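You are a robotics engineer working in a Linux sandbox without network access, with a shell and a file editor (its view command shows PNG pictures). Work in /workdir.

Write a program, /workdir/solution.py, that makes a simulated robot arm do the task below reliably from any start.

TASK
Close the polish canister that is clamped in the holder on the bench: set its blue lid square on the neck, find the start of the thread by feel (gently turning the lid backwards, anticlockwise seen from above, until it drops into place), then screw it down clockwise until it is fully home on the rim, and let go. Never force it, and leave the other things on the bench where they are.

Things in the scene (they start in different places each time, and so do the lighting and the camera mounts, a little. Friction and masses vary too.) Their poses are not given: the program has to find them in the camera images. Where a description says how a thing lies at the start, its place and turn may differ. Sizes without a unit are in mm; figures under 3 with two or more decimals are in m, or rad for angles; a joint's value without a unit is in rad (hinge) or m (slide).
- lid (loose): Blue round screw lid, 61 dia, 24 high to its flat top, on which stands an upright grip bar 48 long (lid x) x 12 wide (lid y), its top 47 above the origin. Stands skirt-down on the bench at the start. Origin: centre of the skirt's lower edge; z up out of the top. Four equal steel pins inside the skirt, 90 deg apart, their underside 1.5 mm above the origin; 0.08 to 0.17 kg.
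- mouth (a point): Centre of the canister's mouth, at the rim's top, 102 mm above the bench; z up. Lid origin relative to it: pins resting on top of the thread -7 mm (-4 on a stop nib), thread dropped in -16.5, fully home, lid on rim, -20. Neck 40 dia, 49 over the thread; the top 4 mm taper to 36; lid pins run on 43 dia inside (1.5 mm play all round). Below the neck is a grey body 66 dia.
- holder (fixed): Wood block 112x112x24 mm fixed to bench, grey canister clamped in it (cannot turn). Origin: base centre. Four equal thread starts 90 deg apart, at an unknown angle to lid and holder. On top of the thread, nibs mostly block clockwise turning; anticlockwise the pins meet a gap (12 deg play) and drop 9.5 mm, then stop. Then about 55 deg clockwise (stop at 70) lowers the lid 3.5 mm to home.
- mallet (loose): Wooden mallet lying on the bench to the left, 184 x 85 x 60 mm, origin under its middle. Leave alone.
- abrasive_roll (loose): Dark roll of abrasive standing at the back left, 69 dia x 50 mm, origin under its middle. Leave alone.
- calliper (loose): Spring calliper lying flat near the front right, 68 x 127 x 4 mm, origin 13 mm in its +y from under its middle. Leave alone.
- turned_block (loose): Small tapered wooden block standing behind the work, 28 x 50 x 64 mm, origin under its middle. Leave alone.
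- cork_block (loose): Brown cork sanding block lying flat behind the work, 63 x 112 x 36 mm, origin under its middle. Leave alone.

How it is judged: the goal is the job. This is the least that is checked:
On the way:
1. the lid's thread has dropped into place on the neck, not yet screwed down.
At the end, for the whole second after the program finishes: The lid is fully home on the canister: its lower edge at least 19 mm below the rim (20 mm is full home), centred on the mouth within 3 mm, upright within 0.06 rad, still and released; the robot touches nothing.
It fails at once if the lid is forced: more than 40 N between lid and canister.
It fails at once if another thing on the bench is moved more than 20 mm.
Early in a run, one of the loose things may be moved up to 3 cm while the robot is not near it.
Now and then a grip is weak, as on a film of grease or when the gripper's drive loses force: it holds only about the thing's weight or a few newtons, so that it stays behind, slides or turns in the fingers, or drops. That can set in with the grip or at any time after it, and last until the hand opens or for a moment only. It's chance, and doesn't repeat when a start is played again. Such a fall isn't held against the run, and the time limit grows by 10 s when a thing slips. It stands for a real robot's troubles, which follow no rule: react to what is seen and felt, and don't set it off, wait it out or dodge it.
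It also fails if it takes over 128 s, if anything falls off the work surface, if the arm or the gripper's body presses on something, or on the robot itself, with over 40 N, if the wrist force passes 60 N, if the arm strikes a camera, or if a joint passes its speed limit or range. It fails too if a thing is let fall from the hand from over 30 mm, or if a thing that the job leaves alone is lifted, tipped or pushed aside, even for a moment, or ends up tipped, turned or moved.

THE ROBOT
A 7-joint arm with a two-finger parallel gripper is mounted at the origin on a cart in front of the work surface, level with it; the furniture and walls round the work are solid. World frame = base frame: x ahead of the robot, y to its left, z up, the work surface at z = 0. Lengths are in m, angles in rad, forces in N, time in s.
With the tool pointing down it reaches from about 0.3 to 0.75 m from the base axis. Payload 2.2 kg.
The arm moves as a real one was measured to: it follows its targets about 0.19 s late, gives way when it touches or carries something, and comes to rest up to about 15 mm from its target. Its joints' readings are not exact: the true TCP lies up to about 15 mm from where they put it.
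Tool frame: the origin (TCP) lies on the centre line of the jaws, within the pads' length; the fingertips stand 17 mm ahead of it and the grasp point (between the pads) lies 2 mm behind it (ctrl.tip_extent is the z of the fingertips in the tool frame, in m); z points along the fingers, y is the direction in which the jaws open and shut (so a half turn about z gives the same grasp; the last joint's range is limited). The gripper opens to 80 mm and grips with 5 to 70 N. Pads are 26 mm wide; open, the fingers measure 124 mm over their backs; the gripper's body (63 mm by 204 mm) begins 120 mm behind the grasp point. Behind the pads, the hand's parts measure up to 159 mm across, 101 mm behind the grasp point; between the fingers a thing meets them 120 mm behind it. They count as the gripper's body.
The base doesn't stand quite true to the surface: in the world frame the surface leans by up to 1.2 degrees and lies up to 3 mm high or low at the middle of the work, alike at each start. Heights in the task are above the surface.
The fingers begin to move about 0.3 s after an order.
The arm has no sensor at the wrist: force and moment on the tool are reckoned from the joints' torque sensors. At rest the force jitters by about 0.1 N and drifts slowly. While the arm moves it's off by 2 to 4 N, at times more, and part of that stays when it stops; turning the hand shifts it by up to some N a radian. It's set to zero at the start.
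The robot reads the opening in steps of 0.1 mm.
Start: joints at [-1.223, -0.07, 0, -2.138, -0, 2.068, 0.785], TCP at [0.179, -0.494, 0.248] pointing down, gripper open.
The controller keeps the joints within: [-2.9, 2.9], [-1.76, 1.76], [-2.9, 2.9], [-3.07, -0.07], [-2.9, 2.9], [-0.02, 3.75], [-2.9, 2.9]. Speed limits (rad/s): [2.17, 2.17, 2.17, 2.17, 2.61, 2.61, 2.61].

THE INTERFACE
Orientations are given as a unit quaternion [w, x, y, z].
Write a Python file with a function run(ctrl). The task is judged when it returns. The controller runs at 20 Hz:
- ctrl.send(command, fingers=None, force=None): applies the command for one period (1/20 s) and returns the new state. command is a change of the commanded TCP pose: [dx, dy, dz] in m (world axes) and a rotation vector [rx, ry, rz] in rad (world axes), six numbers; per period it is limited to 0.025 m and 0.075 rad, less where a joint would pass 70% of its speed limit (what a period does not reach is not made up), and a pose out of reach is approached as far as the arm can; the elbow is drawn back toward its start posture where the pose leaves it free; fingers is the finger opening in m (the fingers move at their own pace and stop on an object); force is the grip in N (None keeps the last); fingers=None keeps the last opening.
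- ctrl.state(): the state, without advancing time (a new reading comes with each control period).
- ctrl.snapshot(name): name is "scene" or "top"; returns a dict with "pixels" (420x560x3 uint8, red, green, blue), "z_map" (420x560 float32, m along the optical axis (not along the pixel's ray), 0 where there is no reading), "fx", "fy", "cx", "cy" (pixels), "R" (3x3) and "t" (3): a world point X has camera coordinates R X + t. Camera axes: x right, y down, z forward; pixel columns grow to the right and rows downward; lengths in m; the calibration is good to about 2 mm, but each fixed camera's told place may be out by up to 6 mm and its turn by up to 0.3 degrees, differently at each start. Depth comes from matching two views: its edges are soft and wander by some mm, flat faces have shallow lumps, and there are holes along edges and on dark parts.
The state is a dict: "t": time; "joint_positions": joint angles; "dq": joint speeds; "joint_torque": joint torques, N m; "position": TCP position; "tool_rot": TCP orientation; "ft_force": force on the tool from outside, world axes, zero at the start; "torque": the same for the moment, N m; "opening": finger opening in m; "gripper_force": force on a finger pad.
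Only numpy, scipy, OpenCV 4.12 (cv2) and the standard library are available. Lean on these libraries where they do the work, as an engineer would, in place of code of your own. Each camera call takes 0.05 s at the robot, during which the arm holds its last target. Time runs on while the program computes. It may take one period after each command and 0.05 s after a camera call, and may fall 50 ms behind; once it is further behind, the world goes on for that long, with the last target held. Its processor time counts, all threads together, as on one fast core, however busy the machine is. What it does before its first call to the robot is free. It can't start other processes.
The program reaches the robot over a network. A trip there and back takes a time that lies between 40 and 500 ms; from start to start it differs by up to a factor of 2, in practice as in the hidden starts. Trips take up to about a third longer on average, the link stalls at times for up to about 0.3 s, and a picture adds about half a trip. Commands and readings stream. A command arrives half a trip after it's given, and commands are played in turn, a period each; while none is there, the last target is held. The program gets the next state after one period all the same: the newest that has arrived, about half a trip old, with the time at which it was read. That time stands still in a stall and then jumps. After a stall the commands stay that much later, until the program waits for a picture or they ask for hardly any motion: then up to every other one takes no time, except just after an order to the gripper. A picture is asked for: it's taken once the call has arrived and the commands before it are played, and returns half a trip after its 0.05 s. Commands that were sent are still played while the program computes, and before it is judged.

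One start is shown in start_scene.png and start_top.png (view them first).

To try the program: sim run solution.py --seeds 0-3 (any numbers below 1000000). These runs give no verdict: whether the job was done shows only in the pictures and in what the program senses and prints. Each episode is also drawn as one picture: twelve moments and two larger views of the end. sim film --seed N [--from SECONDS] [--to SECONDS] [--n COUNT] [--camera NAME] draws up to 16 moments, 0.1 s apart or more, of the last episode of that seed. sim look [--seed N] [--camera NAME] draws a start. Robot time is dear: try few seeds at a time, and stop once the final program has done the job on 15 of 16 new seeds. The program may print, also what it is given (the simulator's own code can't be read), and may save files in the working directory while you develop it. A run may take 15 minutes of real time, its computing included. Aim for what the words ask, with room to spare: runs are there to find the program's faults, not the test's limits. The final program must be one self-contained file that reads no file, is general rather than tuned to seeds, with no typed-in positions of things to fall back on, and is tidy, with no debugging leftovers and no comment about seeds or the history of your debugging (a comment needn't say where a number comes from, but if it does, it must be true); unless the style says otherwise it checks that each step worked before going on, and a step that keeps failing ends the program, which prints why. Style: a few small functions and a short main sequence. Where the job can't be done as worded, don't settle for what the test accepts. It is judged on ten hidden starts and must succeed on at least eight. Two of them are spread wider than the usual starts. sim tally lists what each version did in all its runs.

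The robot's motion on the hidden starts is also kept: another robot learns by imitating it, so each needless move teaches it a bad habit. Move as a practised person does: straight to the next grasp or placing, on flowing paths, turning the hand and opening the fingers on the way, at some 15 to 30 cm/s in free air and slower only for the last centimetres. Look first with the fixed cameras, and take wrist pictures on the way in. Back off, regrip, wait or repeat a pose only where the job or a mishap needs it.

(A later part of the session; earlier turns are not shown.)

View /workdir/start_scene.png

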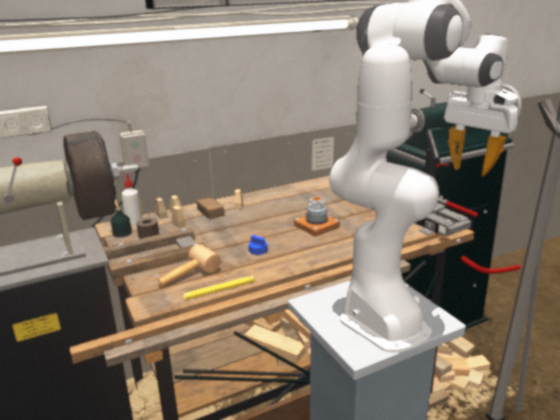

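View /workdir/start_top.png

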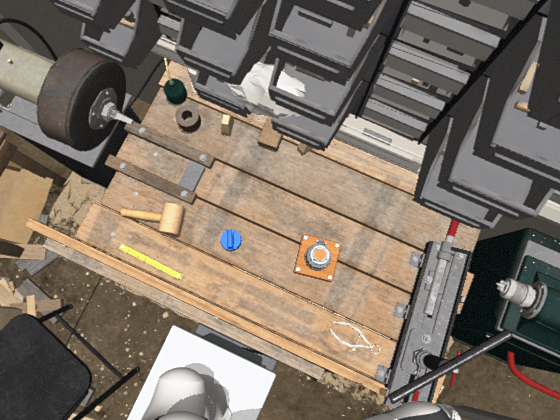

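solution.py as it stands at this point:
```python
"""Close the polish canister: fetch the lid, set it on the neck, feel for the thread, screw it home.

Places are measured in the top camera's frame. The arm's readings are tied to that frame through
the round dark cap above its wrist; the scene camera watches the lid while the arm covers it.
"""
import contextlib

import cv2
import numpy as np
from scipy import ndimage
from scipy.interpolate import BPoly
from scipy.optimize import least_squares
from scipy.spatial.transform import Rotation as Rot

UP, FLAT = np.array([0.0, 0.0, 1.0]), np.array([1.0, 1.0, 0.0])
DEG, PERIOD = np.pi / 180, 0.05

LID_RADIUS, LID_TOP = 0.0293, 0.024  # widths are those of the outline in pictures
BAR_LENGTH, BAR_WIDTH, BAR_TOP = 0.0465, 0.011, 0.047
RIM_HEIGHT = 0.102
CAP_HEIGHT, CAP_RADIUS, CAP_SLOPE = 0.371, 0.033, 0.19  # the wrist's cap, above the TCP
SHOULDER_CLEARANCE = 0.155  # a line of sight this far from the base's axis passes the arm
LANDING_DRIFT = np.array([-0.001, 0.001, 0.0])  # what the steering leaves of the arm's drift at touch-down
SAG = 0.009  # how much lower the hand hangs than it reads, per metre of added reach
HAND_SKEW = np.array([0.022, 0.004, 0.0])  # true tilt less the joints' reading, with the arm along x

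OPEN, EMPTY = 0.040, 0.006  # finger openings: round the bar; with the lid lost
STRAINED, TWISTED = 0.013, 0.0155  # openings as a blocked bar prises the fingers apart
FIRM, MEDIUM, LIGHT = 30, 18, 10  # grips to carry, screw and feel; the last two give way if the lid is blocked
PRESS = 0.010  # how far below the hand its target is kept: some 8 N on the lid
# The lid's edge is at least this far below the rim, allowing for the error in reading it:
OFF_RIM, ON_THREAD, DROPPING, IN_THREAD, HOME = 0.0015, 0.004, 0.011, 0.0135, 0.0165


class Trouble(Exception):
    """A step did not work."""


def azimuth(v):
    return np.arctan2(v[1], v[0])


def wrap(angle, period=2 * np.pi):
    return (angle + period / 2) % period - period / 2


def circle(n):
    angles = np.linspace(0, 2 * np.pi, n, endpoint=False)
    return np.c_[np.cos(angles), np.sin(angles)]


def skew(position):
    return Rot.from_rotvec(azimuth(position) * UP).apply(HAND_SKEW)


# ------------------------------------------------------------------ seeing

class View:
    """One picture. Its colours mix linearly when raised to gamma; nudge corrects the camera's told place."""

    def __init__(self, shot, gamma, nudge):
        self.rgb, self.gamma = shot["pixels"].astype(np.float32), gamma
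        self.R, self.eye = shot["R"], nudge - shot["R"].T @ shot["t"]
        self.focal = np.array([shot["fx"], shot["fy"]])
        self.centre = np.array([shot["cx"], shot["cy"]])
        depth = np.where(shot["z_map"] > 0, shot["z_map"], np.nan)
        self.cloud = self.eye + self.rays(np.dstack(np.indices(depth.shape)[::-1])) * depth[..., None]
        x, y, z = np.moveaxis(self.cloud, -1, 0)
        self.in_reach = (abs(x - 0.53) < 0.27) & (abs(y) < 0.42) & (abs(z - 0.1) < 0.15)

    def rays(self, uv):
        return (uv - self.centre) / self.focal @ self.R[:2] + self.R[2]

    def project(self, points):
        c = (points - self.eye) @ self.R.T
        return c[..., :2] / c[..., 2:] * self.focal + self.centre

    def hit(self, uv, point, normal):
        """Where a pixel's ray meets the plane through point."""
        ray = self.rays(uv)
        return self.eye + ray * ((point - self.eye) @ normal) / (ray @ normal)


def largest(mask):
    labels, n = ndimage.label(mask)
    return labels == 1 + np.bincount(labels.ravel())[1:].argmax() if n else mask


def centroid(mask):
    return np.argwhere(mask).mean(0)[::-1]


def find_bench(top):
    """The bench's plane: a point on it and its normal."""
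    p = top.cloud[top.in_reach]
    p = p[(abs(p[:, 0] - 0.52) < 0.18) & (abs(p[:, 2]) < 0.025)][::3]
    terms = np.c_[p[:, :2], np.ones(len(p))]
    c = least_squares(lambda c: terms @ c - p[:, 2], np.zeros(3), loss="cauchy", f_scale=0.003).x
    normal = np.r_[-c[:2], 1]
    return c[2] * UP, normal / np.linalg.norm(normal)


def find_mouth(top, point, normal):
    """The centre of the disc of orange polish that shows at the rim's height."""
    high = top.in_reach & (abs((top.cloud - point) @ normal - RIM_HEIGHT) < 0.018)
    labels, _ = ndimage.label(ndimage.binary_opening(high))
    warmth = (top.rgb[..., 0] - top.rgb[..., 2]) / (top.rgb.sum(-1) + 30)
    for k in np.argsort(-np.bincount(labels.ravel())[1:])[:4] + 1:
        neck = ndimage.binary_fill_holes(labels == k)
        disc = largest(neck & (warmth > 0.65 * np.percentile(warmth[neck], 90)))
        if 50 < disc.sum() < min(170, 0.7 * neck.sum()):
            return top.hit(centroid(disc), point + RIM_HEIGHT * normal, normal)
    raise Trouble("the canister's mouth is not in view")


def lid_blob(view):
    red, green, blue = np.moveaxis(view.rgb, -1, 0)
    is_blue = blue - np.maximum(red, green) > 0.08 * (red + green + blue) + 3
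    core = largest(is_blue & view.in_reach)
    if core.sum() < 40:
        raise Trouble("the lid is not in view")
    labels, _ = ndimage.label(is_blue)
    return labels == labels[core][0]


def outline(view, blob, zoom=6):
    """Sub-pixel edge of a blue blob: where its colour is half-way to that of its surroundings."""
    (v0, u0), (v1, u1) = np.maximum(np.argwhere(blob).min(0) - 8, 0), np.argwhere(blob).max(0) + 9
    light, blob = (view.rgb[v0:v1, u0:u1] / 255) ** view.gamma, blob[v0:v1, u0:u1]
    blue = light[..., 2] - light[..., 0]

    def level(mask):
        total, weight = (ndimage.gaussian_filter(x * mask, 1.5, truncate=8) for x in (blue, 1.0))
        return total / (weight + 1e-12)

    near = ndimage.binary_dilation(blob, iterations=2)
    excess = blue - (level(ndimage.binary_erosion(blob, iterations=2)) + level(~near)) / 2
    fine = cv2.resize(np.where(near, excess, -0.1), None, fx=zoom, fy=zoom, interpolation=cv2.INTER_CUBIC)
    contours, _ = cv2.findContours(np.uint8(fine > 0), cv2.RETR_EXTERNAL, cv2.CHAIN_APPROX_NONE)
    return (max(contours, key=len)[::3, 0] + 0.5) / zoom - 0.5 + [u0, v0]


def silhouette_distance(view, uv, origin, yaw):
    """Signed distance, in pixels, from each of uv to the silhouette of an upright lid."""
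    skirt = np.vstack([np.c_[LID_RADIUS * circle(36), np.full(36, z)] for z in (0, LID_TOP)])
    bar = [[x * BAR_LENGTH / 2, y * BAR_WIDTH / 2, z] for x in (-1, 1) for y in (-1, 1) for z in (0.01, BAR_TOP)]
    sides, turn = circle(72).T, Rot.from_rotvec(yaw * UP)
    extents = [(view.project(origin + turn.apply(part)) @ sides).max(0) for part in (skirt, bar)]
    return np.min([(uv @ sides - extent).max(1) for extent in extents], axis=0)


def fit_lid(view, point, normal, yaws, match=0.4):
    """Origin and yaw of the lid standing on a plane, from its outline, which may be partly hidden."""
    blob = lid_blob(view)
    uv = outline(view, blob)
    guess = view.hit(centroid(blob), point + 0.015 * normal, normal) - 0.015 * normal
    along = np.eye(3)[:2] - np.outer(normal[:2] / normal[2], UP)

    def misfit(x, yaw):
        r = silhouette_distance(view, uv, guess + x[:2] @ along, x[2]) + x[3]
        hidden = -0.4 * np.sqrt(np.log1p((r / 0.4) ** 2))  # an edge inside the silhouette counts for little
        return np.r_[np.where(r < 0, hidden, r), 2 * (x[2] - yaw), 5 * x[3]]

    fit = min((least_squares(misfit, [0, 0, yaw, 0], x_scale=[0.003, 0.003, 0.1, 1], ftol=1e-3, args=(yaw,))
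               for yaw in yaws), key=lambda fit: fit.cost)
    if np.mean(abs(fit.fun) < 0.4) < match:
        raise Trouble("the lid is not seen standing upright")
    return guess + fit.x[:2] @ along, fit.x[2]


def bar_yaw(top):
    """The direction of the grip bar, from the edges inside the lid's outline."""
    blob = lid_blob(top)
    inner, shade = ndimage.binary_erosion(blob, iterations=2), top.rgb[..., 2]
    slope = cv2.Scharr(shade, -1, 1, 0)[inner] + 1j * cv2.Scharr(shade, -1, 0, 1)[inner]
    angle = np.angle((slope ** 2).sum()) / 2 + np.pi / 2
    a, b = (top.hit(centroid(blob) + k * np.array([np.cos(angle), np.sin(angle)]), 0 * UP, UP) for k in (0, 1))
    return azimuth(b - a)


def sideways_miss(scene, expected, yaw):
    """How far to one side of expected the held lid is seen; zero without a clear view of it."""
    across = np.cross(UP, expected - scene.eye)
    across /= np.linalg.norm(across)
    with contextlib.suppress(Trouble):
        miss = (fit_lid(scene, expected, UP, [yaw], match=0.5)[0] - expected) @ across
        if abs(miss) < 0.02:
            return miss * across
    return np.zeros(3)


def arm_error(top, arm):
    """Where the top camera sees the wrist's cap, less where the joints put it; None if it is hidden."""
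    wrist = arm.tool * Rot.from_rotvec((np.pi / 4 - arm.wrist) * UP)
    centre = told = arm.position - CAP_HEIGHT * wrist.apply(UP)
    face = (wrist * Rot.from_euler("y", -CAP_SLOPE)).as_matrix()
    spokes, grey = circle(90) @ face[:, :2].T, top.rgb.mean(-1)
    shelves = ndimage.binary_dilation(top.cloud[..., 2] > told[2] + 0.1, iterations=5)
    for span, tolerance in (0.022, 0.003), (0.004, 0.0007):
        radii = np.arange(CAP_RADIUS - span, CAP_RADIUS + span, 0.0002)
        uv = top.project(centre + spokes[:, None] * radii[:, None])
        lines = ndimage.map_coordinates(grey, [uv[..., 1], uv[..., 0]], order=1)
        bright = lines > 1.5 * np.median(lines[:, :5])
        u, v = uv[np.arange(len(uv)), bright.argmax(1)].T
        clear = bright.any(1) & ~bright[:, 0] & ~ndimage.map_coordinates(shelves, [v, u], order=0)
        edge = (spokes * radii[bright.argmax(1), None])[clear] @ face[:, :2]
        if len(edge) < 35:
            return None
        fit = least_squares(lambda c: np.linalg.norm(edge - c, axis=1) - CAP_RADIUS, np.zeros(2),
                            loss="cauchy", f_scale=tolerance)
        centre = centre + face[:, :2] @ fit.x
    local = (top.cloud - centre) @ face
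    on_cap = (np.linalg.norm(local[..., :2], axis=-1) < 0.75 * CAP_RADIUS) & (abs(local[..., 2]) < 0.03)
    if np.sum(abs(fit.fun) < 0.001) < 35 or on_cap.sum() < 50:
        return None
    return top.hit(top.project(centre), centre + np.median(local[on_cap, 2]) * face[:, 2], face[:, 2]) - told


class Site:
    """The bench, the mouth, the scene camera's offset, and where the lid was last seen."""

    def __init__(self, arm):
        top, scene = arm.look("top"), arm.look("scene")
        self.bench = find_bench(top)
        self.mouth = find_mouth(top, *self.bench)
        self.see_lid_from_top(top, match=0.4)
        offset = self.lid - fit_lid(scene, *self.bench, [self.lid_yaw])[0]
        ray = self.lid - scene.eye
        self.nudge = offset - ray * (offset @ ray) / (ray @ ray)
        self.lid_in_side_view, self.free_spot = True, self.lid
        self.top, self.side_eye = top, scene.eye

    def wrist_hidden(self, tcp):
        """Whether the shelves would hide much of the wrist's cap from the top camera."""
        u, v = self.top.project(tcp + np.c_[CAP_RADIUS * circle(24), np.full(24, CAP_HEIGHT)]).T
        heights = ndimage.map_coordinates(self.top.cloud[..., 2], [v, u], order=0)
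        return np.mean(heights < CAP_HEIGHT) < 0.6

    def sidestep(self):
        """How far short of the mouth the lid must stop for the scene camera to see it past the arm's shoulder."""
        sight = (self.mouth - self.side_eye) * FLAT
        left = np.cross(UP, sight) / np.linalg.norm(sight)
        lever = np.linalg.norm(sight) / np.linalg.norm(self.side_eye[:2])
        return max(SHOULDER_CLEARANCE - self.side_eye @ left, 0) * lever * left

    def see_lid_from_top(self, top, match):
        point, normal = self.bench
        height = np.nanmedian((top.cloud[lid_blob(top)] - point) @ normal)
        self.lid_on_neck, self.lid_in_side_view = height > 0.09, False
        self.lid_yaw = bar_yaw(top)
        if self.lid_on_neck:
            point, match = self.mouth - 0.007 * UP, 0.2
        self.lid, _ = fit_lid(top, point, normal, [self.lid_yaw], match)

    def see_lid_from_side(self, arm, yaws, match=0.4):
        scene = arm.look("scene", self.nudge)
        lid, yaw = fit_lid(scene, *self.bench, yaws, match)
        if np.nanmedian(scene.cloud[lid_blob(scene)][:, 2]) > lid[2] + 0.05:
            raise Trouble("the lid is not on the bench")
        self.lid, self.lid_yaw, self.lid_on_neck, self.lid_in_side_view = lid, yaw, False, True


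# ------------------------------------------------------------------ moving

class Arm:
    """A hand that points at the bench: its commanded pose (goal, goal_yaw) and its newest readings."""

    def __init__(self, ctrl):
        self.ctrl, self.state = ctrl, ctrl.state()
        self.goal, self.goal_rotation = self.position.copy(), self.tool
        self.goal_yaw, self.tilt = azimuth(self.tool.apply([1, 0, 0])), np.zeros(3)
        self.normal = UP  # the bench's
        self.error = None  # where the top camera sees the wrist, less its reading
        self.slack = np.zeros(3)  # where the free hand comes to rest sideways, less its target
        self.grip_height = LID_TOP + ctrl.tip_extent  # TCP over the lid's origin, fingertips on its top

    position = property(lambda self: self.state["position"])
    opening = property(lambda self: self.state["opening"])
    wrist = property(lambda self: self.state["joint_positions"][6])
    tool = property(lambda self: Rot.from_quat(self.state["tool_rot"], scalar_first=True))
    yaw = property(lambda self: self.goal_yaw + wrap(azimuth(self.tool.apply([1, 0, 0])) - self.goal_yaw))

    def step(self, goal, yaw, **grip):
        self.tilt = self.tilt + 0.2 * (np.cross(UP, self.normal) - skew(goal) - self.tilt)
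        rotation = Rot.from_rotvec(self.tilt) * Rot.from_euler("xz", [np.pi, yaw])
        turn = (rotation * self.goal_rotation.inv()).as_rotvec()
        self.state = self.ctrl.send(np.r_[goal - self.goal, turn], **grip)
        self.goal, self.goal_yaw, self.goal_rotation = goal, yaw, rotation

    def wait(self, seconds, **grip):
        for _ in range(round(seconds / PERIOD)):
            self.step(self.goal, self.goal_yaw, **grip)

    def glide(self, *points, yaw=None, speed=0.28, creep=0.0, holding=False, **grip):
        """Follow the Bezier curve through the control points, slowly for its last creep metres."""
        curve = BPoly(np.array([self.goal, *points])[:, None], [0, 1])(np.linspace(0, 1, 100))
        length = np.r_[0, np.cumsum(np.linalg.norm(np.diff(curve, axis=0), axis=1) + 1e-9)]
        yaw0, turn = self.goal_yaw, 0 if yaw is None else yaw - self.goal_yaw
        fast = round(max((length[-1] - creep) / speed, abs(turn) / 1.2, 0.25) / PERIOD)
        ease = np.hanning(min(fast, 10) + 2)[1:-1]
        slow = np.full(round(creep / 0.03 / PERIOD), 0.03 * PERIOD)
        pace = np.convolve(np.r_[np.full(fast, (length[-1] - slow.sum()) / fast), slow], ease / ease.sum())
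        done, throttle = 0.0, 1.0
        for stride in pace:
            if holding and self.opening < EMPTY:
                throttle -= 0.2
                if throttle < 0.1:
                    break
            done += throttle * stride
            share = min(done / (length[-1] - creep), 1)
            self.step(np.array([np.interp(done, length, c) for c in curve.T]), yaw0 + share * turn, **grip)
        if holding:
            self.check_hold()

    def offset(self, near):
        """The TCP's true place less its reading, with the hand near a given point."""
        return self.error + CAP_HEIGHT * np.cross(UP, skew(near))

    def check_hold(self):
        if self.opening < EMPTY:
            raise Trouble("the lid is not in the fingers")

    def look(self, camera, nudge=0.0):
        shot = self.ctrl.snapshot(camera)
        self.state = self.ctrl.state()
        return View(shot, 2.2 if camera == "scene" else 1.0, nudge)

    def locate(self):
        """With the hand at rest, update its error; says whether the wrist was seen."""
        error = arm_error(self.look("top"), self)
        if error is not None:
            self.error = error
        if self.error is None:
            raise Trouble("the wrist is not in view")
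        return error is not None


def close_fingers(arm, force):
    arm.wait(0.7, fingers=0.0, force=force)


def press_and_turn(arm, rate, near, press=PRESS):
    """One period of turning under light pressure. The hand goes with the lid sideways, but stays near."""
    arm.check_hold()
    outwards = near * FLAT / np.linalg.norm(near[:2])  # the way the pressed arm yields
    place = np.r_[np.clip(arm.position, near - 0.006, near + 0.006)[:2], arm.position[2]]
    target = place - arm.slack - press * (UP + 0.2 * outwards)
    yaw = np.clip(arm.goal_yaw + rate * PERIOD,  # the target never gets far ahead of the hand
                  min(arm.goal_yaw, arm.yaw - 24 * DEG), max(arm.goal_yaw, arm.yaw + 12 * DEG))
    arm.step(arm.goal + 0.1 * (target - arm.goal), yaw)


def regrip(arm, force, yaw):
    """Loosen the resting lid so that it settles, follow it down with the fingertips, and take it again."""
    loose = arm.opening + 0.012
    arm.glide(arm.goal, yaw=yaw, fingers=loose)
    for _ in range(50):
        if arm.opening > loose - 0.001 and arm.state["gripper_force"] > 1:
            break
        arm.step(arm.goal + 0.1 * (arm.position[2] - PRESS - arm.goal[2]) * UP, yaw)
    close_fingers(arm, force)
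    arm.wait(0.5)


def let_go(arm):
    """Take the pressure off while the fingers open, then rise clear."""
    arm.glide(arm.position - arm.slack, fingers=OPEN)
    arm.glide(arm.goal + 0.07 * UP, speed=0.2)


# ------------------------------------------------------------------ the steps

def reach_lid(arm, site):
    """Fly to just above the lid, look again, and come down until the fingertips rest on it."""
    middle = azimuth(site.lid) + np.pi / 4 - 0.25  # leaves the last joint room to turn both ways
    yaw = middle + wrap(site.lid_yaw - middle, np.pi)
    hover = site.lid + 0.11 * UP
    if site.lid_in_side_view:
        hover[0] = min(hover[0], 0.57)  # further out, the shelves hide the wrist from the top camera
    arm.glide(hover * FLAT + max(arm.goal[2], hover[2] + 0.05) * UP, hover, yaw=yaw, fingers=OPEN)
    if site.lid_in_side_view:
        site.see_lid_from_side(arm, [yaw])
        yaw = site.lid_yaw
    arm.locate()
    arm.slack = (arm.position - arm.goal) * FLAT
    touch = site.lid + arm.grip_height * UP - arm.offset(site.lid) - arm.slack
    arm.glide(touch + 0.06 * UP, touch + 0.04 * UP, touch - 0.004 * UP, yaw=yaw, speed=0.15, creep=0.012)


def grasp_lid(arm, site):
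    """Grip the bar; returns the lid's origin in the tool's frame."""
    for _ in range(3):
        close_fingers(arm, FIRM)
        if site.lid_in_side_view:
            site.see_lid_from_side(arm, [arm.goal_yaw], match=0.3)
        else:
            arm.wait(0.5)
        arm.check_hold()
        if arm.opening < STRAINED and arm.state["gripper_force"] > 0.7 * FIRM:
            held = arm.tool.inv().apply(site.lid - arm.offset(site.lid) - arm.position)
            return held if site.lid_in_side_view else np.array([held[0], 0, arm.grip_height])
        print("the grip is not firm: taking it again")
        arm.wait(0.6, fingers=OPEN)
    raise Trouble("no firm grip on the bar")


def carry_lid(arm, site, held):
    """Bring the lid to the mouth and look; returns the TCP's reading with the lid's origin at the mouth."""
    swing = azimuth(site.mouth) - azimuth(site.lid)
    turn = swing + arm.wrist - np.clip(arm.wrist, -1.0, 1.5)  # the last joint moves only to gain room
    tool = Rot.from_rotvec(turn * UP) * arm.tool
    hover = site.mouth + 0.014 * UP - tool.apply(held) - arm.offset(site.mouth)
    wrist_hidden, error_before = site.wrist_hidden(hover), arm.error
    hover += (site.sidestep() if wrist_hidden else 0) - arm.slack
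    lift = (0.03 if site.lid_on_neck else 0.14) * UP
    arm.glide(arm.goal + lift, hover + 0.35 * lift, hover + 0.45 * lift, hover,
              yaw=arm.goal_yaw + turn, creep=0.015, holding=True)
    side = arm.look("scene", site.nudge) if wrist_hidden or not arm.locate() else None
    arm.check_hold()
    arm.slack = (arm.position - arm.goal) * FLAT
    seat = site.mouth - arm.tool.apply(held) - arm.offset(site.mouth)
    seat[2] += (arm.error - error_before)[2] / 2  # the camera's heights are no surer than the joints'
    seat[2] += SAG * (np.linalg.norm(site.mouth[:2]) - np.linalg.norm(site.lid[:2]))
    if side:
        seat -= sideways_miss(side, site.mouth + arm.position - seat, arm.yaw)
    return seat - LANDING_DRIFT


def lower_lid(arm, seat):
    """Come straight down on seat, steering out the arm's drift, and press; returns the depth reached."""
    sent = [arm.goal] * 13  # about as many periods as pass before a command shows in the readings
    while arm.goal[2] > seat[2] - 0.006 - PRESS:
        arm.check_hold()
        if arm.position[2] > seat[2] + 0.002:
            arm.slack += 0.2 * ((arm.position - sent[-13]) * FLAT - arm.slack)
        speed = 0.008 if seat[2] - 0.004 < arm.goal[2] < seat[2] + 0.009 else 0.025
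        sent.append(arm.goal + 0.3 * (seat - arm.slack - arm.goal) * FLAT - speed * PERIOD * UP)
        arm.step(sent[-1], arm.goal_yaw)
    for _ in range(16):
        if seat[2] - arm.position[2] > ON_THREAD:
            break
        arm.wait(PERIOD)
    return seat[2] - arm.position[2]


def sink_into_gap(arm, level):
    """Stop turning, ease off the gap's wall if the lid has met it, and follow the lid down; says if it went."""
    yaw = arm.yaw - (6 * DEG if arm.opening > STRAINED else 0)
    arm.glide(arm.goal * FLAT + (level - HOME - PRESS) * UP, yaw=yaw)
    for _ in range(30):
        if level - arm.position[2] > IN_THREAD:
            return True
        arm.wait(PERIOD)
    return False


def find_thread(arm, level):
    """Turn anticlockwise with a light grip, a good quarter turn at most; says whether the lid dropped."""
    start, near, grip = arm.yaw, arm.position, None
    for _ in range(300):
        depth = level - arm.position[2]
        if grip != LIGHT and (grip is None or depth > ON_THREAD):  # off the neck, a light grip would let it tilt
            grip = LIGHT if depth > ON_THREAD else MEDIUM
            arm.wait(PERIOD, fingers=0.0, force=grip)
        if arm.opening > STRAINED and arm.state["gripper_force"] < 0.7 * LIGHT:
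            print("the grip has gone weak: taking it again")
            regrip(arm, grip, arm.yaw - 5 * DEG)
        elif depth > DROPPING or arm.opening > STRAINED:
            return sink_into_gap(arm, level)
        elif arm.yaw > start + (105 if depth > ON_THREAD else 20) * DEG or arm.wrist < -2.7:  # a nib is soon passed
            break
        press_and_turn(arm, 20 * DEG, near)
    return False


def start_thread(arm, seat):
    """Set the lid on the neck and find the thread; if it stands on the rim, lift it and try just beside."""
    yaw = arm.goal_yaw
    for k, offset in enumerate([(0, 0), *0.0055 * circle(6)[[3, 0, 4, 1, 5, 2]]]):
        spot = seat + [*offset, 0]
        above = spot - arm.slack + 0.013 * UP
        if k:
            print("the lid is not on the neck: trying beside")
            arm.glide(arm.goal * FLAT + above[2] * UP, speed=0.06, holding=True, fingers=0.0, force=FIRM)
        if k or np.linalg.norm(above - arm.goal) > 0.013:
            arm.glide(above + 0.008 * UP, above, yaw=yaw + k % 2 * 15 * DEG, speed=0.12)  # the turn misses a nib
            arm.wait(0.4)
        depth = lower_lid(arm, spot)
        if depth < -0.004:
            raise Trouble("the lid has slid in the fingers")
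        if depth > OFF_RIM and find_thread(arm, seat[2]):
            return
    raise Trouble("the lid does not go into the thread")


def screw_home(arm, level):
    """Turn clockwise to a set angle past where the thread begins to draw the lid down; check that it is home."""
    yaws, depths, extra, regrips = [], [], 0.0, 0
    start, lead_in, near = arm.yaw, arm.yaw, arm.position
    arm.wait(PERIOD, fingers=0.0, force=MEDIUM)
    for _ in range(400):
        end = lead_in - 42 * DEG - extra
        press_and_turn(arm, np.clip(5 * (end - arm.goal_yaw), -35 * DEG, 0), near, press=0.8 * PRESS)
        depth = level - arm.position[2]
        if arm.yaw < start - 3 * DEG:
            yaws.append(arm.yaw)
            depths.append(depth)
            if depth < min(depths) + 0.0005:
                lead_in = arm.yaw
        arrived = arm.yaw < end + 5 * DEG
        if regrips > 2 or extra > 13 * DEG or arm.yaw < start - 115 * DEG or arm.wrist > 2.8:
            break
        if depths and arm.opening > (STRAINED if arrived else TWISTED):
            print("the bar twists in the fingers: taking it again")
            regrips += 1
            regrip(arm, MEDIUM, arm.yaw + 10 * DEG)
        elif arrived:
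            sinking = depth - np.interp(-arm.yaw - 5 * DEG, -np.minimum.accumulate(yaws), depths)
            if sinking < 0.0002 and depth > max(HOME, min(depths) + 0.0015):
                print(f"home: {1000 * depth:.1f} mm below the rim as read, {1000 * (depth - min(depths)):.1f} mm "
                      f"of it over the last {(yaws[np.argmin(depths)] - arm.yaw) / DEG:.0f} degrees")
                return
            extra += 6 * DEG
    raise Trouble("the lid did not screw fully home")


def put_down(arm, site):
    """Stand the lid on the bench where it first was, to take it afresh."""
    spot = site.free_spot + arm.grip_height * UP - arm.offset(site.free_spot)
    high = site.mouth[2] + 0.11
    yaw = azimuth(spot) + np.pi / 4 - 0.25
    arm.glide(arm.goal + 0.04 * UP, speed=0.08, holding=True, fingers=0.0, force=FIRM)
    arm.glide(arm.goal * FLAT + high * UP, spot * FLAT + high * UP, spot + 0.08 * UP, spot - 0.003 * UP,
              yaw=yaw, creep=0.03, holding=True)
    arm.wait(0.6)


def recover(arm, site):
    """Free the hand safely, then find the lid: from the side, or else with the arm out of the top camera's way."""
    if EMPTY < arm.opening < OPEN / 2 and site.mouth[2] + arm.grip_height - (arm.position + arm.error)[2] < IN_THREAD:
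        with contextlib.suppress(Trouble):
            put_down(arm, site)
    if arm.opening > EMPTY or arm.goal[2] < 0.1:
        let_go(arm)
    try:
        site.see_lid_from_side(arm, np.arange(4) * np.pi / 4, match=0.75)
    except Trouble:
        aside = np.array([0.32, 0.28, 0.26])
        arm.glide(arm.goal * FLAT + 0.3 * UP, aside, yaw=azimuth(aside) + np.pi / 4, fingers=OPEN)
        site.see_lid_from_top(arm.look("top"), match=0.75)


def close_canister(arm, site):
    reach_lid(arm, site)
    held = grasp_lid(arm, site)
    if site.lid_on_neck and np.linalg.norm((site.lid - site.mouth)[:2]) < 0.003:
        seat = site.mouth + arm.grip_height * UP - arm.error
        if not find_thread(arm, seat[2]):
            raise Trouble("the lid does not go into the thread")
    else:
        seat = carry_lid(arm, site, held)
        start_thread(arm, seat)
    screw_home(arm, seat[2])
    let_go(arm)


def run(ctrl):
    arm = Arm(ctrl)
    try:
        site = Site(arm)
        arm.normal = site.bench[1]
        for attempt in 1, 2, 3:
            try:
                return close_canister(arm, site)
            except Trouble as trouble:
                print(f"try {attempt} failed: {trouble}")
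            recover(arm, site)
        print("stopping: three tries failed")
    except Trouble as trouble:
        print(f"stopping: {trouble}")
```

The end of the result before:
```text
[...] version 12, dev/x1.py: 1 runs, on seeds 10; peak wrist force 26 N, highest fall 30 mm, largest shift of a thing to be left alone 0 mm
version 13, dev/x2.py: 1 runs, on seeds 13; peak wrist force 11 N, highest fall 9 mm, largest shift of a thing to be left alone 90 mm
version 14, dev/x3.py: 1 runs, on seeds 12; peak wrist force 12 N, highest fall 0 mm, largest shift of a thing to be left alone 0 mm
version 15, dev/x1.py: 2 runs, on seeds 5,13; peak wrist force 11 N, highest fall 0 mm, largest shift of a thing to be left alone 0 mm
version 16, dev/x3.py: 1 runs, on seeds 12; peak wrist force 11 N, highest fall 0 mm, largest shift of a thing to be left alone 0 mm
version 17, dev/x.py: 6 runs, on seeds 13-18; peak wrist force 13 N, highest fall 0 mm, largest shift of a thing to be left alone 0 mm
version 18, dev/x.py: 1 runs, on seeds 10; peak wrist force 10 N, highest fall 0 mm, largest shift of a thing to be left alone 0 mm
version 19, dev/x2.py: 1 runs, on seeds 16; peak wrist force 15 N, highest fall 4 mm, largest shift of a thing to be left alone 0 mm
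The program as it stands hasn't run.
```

```bash
cd /workdir && sed -n 274,300p solution.py; sim tally | head; ls dev pics
```

```text
        self.slack = np.zeros(3)  # where the free hand comes to rest sideways, less its target
        self.grip_height = LID_TOP + ctrl.tip_extent  # TCP over the lid's origin, fingertips on its top

    position = property(lambda self: self.state["position"])
    opening = property(lambda self: self.state["opening"])
    wrist = property(lambda self: self.state["joint_positions"][6])
    tool = property(lambda self: Rot.from_quat(self.state["tool_rot"], scalar_first=True))
    yaw = property(lambda self: self.goal_yaw + wrap(azimuth(self.tool.apply([1, 0, 0])) - self.goal_yaw))

    def step(self, goal, yaw, **grip):
        self.tilt = self.tilt + 0.2 * (np.cross(UP, self.normal) - skew(goal) - self.tilt)
        rotation = Rot.from_rotvec(self.tilt) * Rot.from_euler("xz", [np.pi, yaw])
        turn = (rotation * self.goal_rotation.inv()).as_rotvec()
        self.state = self.ctrl.send(np.r_[goal - self.goal, turn], **grip)
        self.goal, self.goal_yaw, self.goal_rotation = goal, yaw, rotation

    def wait(self, seconds, **grip):
        for _ in range(round(seconds / PERIOD)):
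            self.step(self.goal, self.goal_yaw, **grip)

    def glide(self, *points, yaw=None, speed=0.28, creep=0.0, holding=False, **grip):
        """Follow the Bezier curve through the control points, slowly for its last creep metres."""
        curve = BPoly(np.array([self.goal, *points])[:, None], [0, 1])(np.linspace(0, 1, 100))
        length = np.r_[0, np.cumsum(np.linalg.norm(np.diff(curve, axis=0), axis=1) + 1e-9)]
        yaw0, turn = self.goal_yaw, 0 if yaw is None else yaw - self.goal_yaw
        fast = round(max((length[-1] - creep) / speed, abs(turn) / 1.2, 0.25) / PERIOD)
        ease = np.hanning(min(fast, 10) + 2)[1:-1]
versions 1-7: 17 runs
version 8, dev/x3.py: 1 runs, on seeds 9; peak wrist force 8 N, highest fall 0 mm, largest shift of a thing to be left alone 0 mm
version 9, dev/x1.py: 1 runs, on seeds 10; peak wrist force 9 N, highest fall 29 mm, largest shift of a thing to be left alone 0 mm
version 10, dev/x2.py: 1 runs, on seeds 11; peak wrist force 13 N, highest fall 23 mm, largest shift of a thing to be left alone 0 mm
version 11, dev/x3.py: 1 runs, on seeds 12; peak wrist force 14 N, highest fall 14 mm, largest shift of a thing to be left alone 0 mm
version 12, dev/x1.py: 1 runs, on seeds 10; peak wrist force 26 N, highest fall 30 mm, largest shift of a thing to be left alone 0 mm
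version 13, dev/x2.py: 1 runs, on seeds 13; peak wrist force 11 N, highest fall 9 mm, largest shift of a thing to be left alone 90 mm
version 14, dev/x3.py: 1 runs, on seeds 12; peak wrist force 12 N, highest fall 0 mm, largest shift of a thing to be left alone 0 mm
version 15, dev/x1.py: 2 runs, on seeds 5,13; peak wrist force 11 N, highest fall 0 mm, largest shift of a thing to be left alone 0 mm
version 16, dev/x3.py: 1 runs, on seeds 12; peak wrist force 11 N, highest fall 0 mm, largest shift of a thing to be left alone 0 mm
dev:
L2138.pkl
L5702.pkl
a.png
ana.py
b.png
c0.png
c1.png
cap.py
crop.py
dbg.py
e1.py
e2.py
head.py
inj.py
kin.py
log0.pkl
log1.pkl
old
per.py
plot.py
probe.py
rec.py
s.png
shape.py
snap0.pkl
snap1.pkl
snap2.pkl
snap3.pkl
sum.py
t1.py
t2.py
t3.py
tab.py
v.py
v2.py
v3.py
vis.py
x.py
x1.py
x2.py
x3.py

pics:
film_11_4.png
film_11_5.png
film_11_6.png
film_15_4.png
film_15_5.png
film_15_6.png
film_15_7.png
film_16_5.png
film_17_8.png
film_18_9.png
film_19_10.png
film_20_11.png
film_21_12.png
film_22_10.png
film_23_13.png
film_24_12.png
film_25_13.png
film_26_5.png
film_27_12.png
film_33_13.png
film_33_14.png
film_33_15.png
film_33_16.png
film_33_17.png
film_33_18.png
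film_34_10.png
film_35_16.png
film_6_0.png
film_6_1.png
film_8_2.png
film_8_3.png
part_0_1.png
part_1_5.png
part_2_13.png
```

```bash
cd /workdir && python3 - <<'E'
s=open('solution.py').read()
def r(a,b):
    global s
    assert s.count(a)==1,a
    s=s.replace(a,b)
r("0.0135, 0.0165","0.0135, 0.0155")
r("(level - HOME - PRESS) * UP","(level - IN_THREAD - 0.003 - PRESS) * UP")
r("LANDING_DRIFT = np.array([-0.001, 0.001, 0.0])  # what the steering leaves of the arm's drift at touch-down",
  "LANDING_DRIFT = np.array([-0.001, 0.001, -0.0007])  # how far the hand ends up from where it is steered at touch-down")
r("above = spot - arm.slack + 0.013 * UP","above = spot - arm.slack + 0.016 * UP")
r("np.linalg.norm(above - arm.goal) > 0.013:","np.linalg.norm((above - arm.goal)[:2]) > 0.013:")
r("            arm.wait(0.4)\n","            arm.wait(0.8)\n            arm.slack = (arm.position - arm.goal) * FLAT\n")
r("""            recover(arm, site)
        print(""","""            recover(arm, site)
        print(""")
open('solution.py','w').write(s)
E
cat solution.py dev/dbg.py dev/rec.py > dev/x.py; mv dev/L*.pkl dev/old; sim run dev/x.py --seeds 10
```

```text
seed 10: ran (23.59 s, 0.07 s of it while the program computed)
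  peaks (forces smoothed over 0.04 s; joint_speed as a share of its limit): {'wrist_N': 8.74, 'joint_speed': 0.41}
  printed:
    sideways [ 0.6885  1.1702 -0.    ]
    home: 17.3 mm below the rim as read, 2.3 mm of it over the last 46 degrees
    dev/L5702.pkl
seed 10 drawn, picture: /workdir/pics/film_36_10.png
1 run
```

```bash
cd /workdir && sim run solution.py --seeds 100-103
```

```text
seed 100: ran (20.9 s, 0.06 s of it while the program computed)
  peaks (forces smoothed over 0.04 s; joint_speed as a share of its limit): {'wrist_N': 11.5, 'joint_speed': 0.32}
  printed:
    home: 20.3 mm below the rim as read, 2.8 mm of it over the last 41 degrees
seed 101: ran (23.99 s, 0.07 s of it while the program computed)
  peaks (forces smoothed over 0.04 s; joint_speed as a share of its limit): {'wrist_N': 11.94, 'joint_speed': 0.33}
  printed:
    home: 19.5 mm below the rim as read, 2.8 mm of it over the last 48 degrees
seed 102: ran (22.98 s, 0.07 s of it while the program computed)
  peaks (forces smoothed over 0.04 s; joint_speed as a share of its limit): {'wrist_N': 11.74, 'joint_speed': 0.34}
  printed:
    home: 18.8 mm below the rim as read, 2.4 mm of it over the last 49 degrees
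seed 103: ran (21.84 s, 0.07 s of it while the program computed)
  peaks (forces smoothed over 0.04 s; joint_speed as a share of its limit): {'wrist_N': 12.73, 'joint_speed': 0.31}
  printed:
    home: 18.9 mm below the rim as read, 2.4 mm of it over the last 46 degrees
seed 100 drawn, picture: /workdir/pics/film_40_100.png
seed 101 drawn, picture: /workdir/pics/film_40_101.png
seed 102 drawn, picture: /workdir/pics/film_40_102.png
seed 103 drawn, picture: /workdir/pics/film_40_103.png
4 run
```

View /workdir/pics/film_40_102.png

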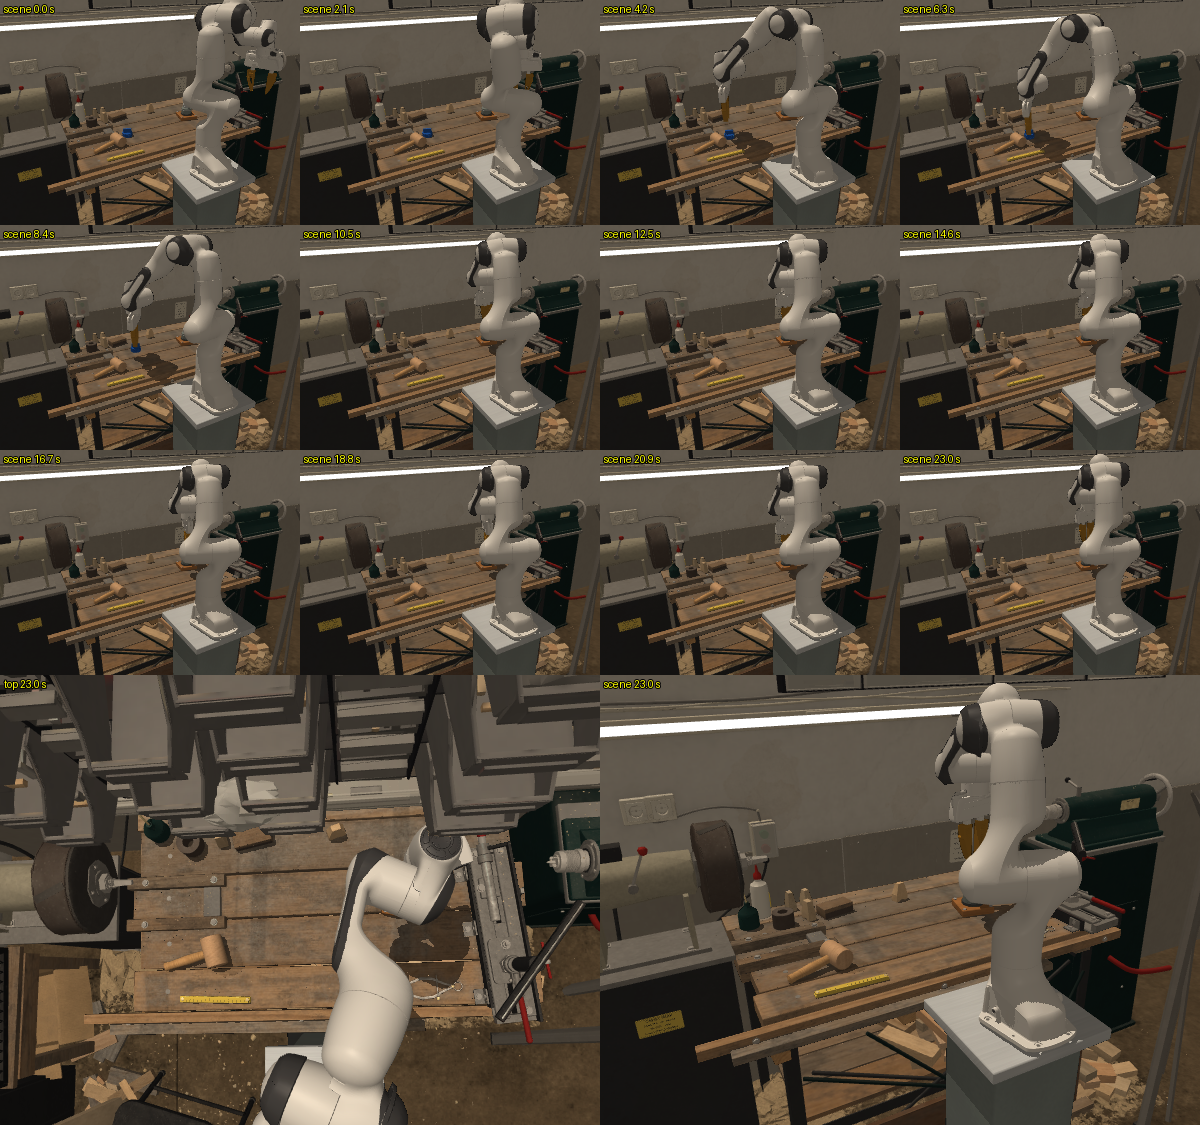

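```bash
cd /workdir && sim run solution.py --seeds 104-109
```

```text
seed 104: ran (19.11 s, 0.07 s of it while the program computed)
  peaks (forces smoothed over 0.04 s; joint_speed as a share of its limit): {'wrist_N': 13.25, 'joint_speed': 0.33}
  printed:
    home: 18.8 mm below the rim as read, 2.3 mm of it over the last 44 degrees
seed 105: ran (19.78 s, 0.07 s of it while the program computed)
  peaks (forces smoothed over 0.04 s; joint_speed as a share of its limit): {'wrist_N': 12.73, 'joint_speed': 0.34}
  printed:
    home: 18.5 mm below the rim as read, 2.4 mm of it over the last 44 degrees
seed 106: ran (23.93 s, 0.07 s of it while the program computed)
  peaks (forces smoothed over 0.04 s; joint_speed as a share of its limit): {'wrist_N': 13.15, 'joint_speed': 0.29}
  printed:
    home: 20.2 mm below the rim as read, 3.0 mm of it over the last 45 degrees
seed 107: ran (19.56 s, 0.07 s of it while the program computed)
  peaks (forces smoothed over 0.04 s; joint_speed as a share of its limit): {'wrist_N': 9.53, 'joint_speed': 0.33}
  printed:
    home: 20.2 mm below the rim as read, 2.8 mm of it over the last 45 degrees
seed 108: ran (22.34 s, 0.08 s of it while the program computed)
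  peaks (forces smoothed over 0.04 s; joint_speed as a share of its limit): {'wrist_N': 13.34, 'joint_speed': 0.31}
  printed:
    home: 21.5 mm below the rim as read, 2.7 mm of it over the last 46 degrees
seed 109: ran (20.76 s, 0.07 s of it while the program computed)
  peaks (forces smoothed over 0.04 s; joint_speed as a share of its limit): {'wrist_N': 13.8, 'joint_speed': 0.36}
  printed:
    home: 20.6 mm below the rim as read, 2.5 mm of it over the last 47 degrees
seed 104 drawn, picture: /workdir/pics/film_46_104.png
seed 105 drawn, picture: /workdir/pics/film_46_105.png
seed 106 drawn, picture: /workdir/pics/film_46_106.png
seed 107 drawn, picture: /workdir/pics/film_46_107.png
seed 108 drawn, picture: /workdir/pics/film_46_108.png
seed 109 drawn, picture: /workdir/pics/film_46_109.png
6 run
```

```bash
cd /workdir && sim run solution.py --seeds 110-115
```

```text
seed 110: ran (21.55 s, 0.07 s of it while the program computed)
  peaks (forces smoothed over 0.04 s; joint_speed as a share of its limit): {'wrist_N': 12.23, 'joint_speed': 0.3}
  printed:
    home: 20.0 mm below the rim as read, 2.4 mm of it over the last 45 degrees
seed 111: ran (21.83 s, 0.07 s of it while the program computed)
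  peaks (forces smoothed over 0.04 s; joint_speed as a share of its limit): {'wrist_N': 7.4, 'joint_speed': 0.38}
  printed:
    home: 21.4 mm below the rim as read, 2.6 mm of it over the last 45 degrees
seed 112: ran (21.81 s, 0.1 s of it while the program computed)
  peaks (forces smoothed over 0.04 s; joint_speed as a share of its limit): {'wrist_N': 12.9, 'joint_speed': 0.37}
  printed:
    home: 19.5 mm below the rim as read, 2.7 mm of it over the last 48 degrees
seed 113: ran (20.84 s, 0.07 s of it while the program computed)
  peaks (forces smoothed over 0.04 s; joint_speed as a share of its limit): {'wrist_N': 11.23, 'joint_speed': 0.32}
  printed:
    home: 19.5 mm below the rim as read, 2.8 mm of it over the last 50 degrees
seed 114: ran (22.99 s, 0.07 s of it while the program computed)
  peaks (forces smoothed over 0.04 s; joint_speed as a share of its limit): {'wrist_N': 9.38, 'joint_speed': 0.34}
  printed:
    the grip is not firm: taking it again
    home: 20.7 mm below the rim as read, 2.7 mm of it over the last 44 degrees
seed 115: ran (20.57 s, 0.07 s of it while the program computed)
  peaks (forces smoothed over 0.04 s; joint_speed as a share of its limit): {'wrist_N': 14.26, 'joint_speed': 0.42}
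  printed:
    home: 19.7 mm below the rim as read, 2.7 mm of it over the last 45 degrees
seed 110 drawn, picture: /workdir/pics/film_52_110.png
seed 111 drawn, picture: /workdir/pics/film_52_111.png
seed 112 drawn, picture: /workdir/pics/film_52_112.png
seed 113 drawn, picture: /workdir/pics/film_52_113.png
seed 114 drawn, picture: /workdir/pics/film_52_114.png
seed 115 drawn, picture: /workdir/pics/film_52_115.png
6 run
```

```bash
cd /workdir && sim tally | tail -5; python3 - <<'E'
import cv2,numpy as np,glob
T=[]
for s in range(100,116):
    im=cv2.imread(glob.glob(f'pics/film_*_{s}.png')[0])[675:,600:]
    c=cv2.resize(im[130:290,230:430],None,fx=2,fy=2,interpolation=cv2.INTER_CUBIC); cv2.putText(c,str(s),(5,20),0,.7,(0,255,255),2); T.append(c)
cv2.imwrite('dev/b.png',np.vstack([np.hstack(T[i:i+4]) for i in range(0,16,4)]))
E
grep -n -i -E "seed|debug|open\(" solution.py; awk 'length>120' solution.py
```

View /workdir/dev/b.png

```text
version 17, dev/x.py: 6 runs, on seeds 13-18; peak wrist force 13 N, highest fall 0 mm, largest shift of a thing to be left alone 0 mm
version 18, dev/x.py: 1 runs, on seeds 10; peak wrist force 10 N, highest fall 0 mm, largest shift of a thing to be left alone 0 mm
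version 19, dev/x2.py: 1 runs, on seeds 16; peak wrist force 15 N, highest fall 4 mm, largest shift of a thing to be left alone 0 mm
version 20, dev/x.py: 1 runs, on seeds 10; peak wrist force 9 N, highest fall 0 mm, largest shift of a thing to be left alone 0 mm
version 21, solution.py as it stands: 16 runs, on seeds 100-115; peak wrist force 14 N, highest fall 0 mm, largest shift of a thing to be left alone 0 mm
```

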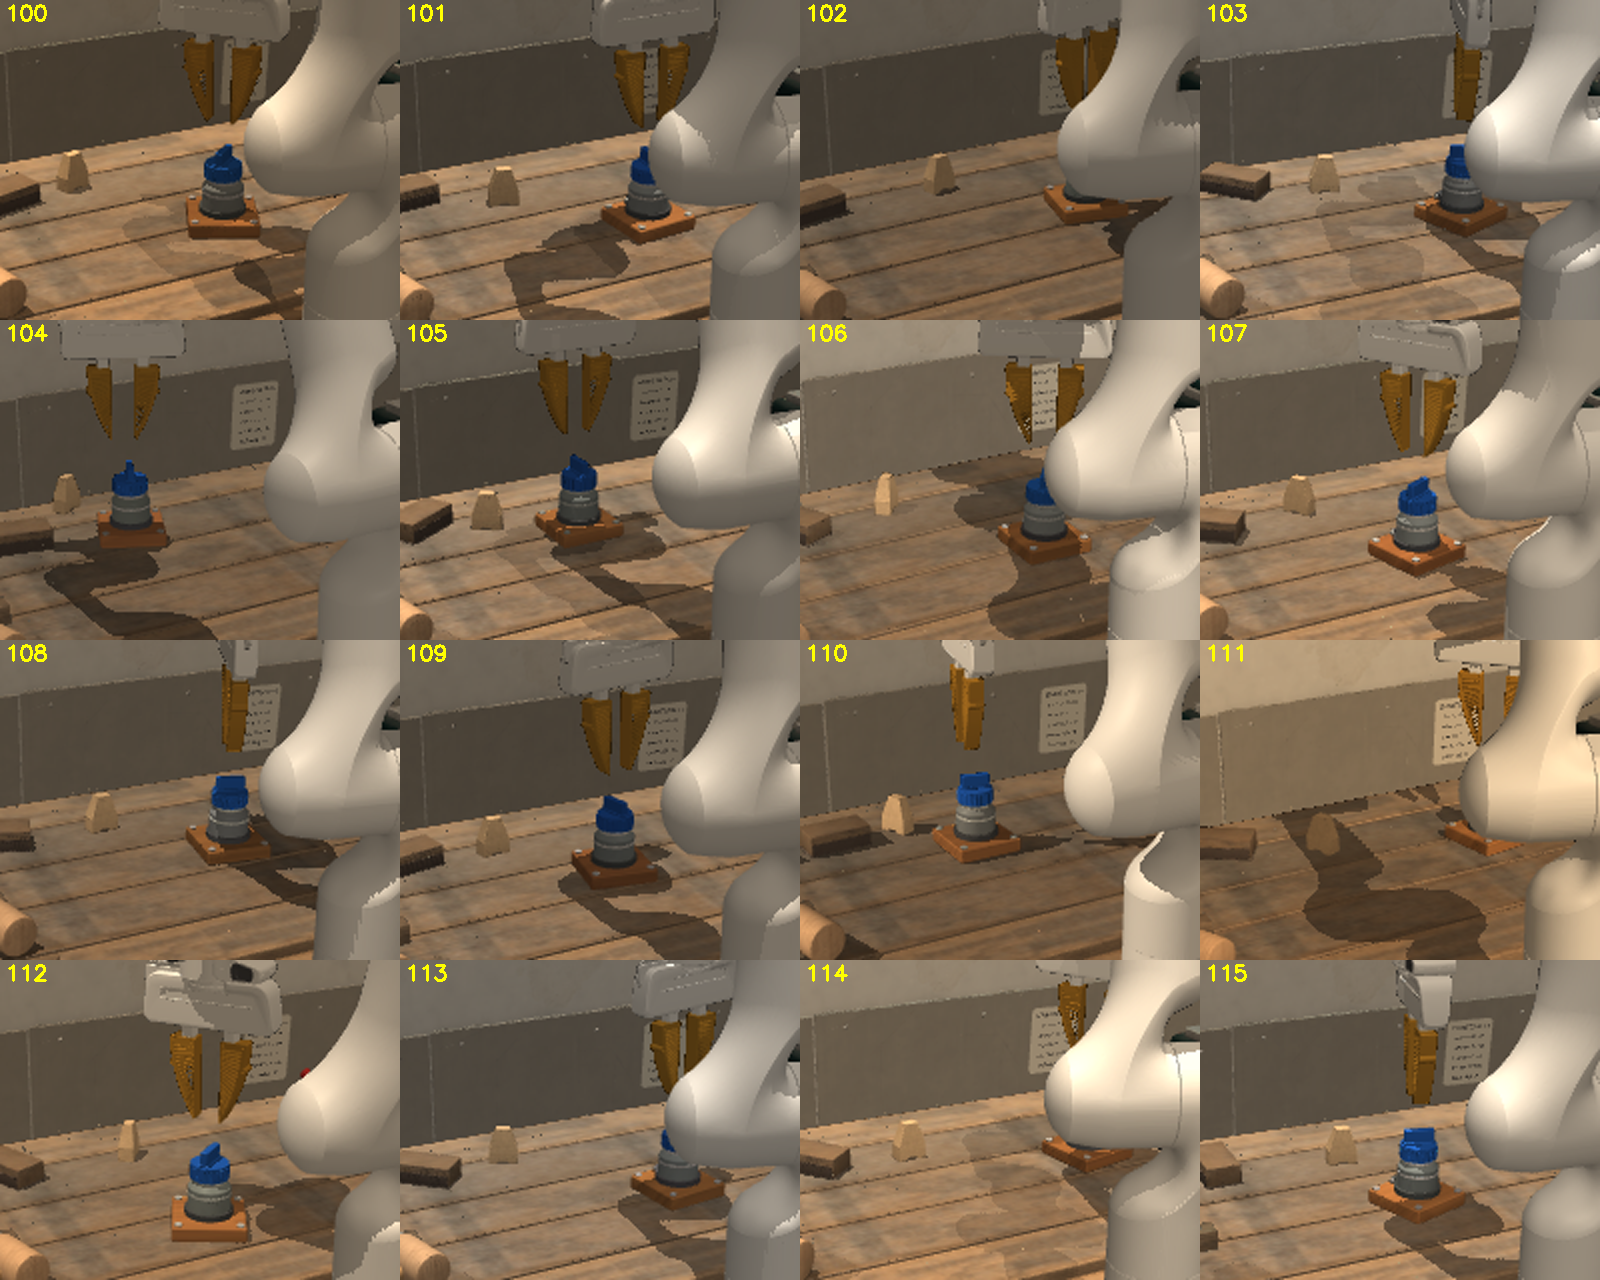

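View /workdir/pics/film_23_13.png

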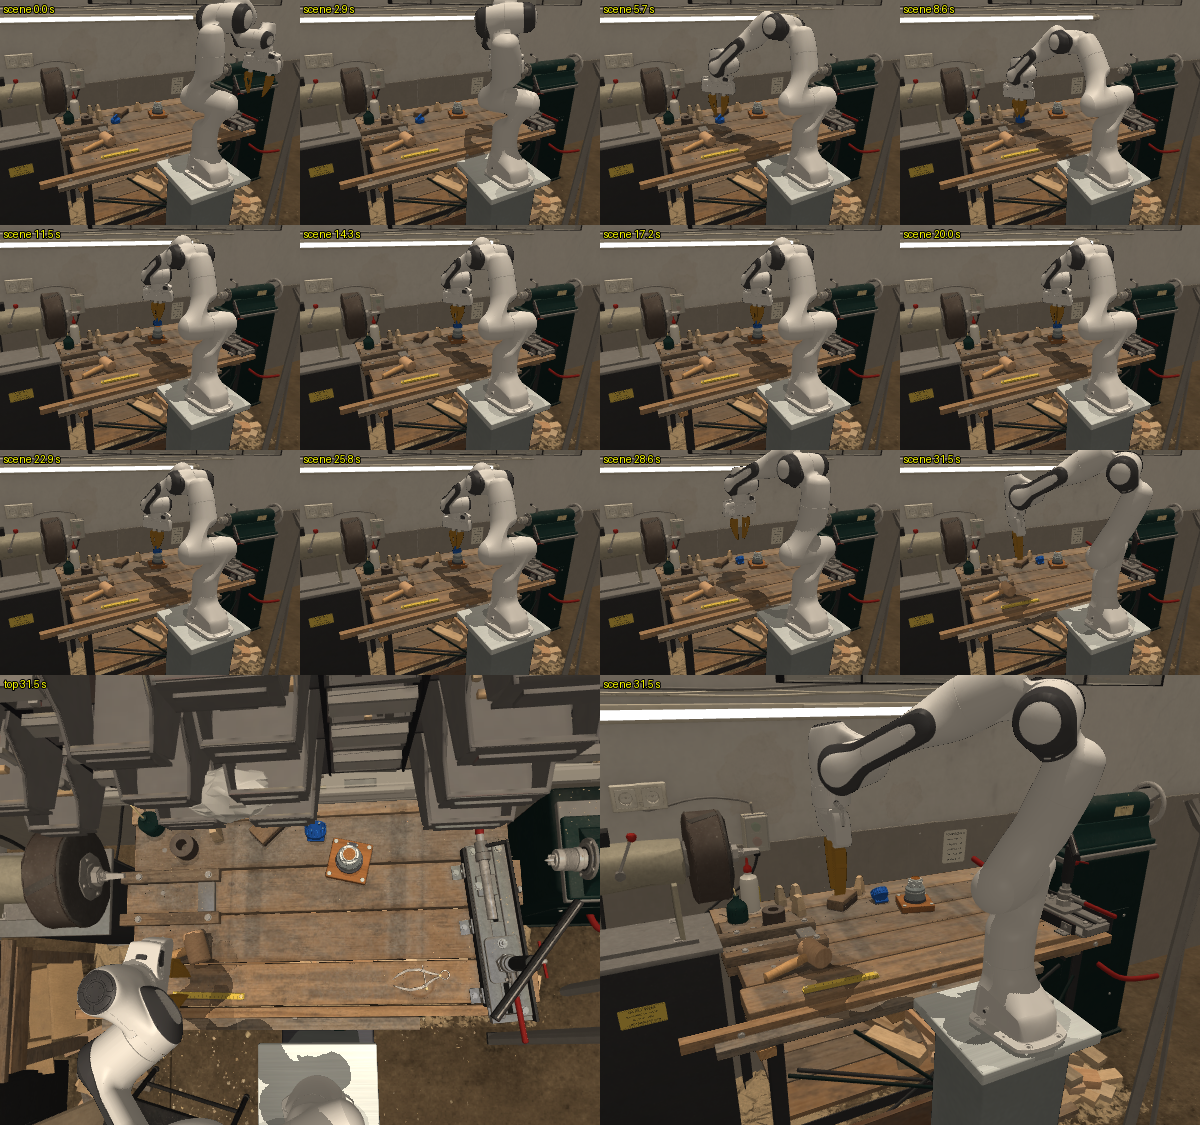

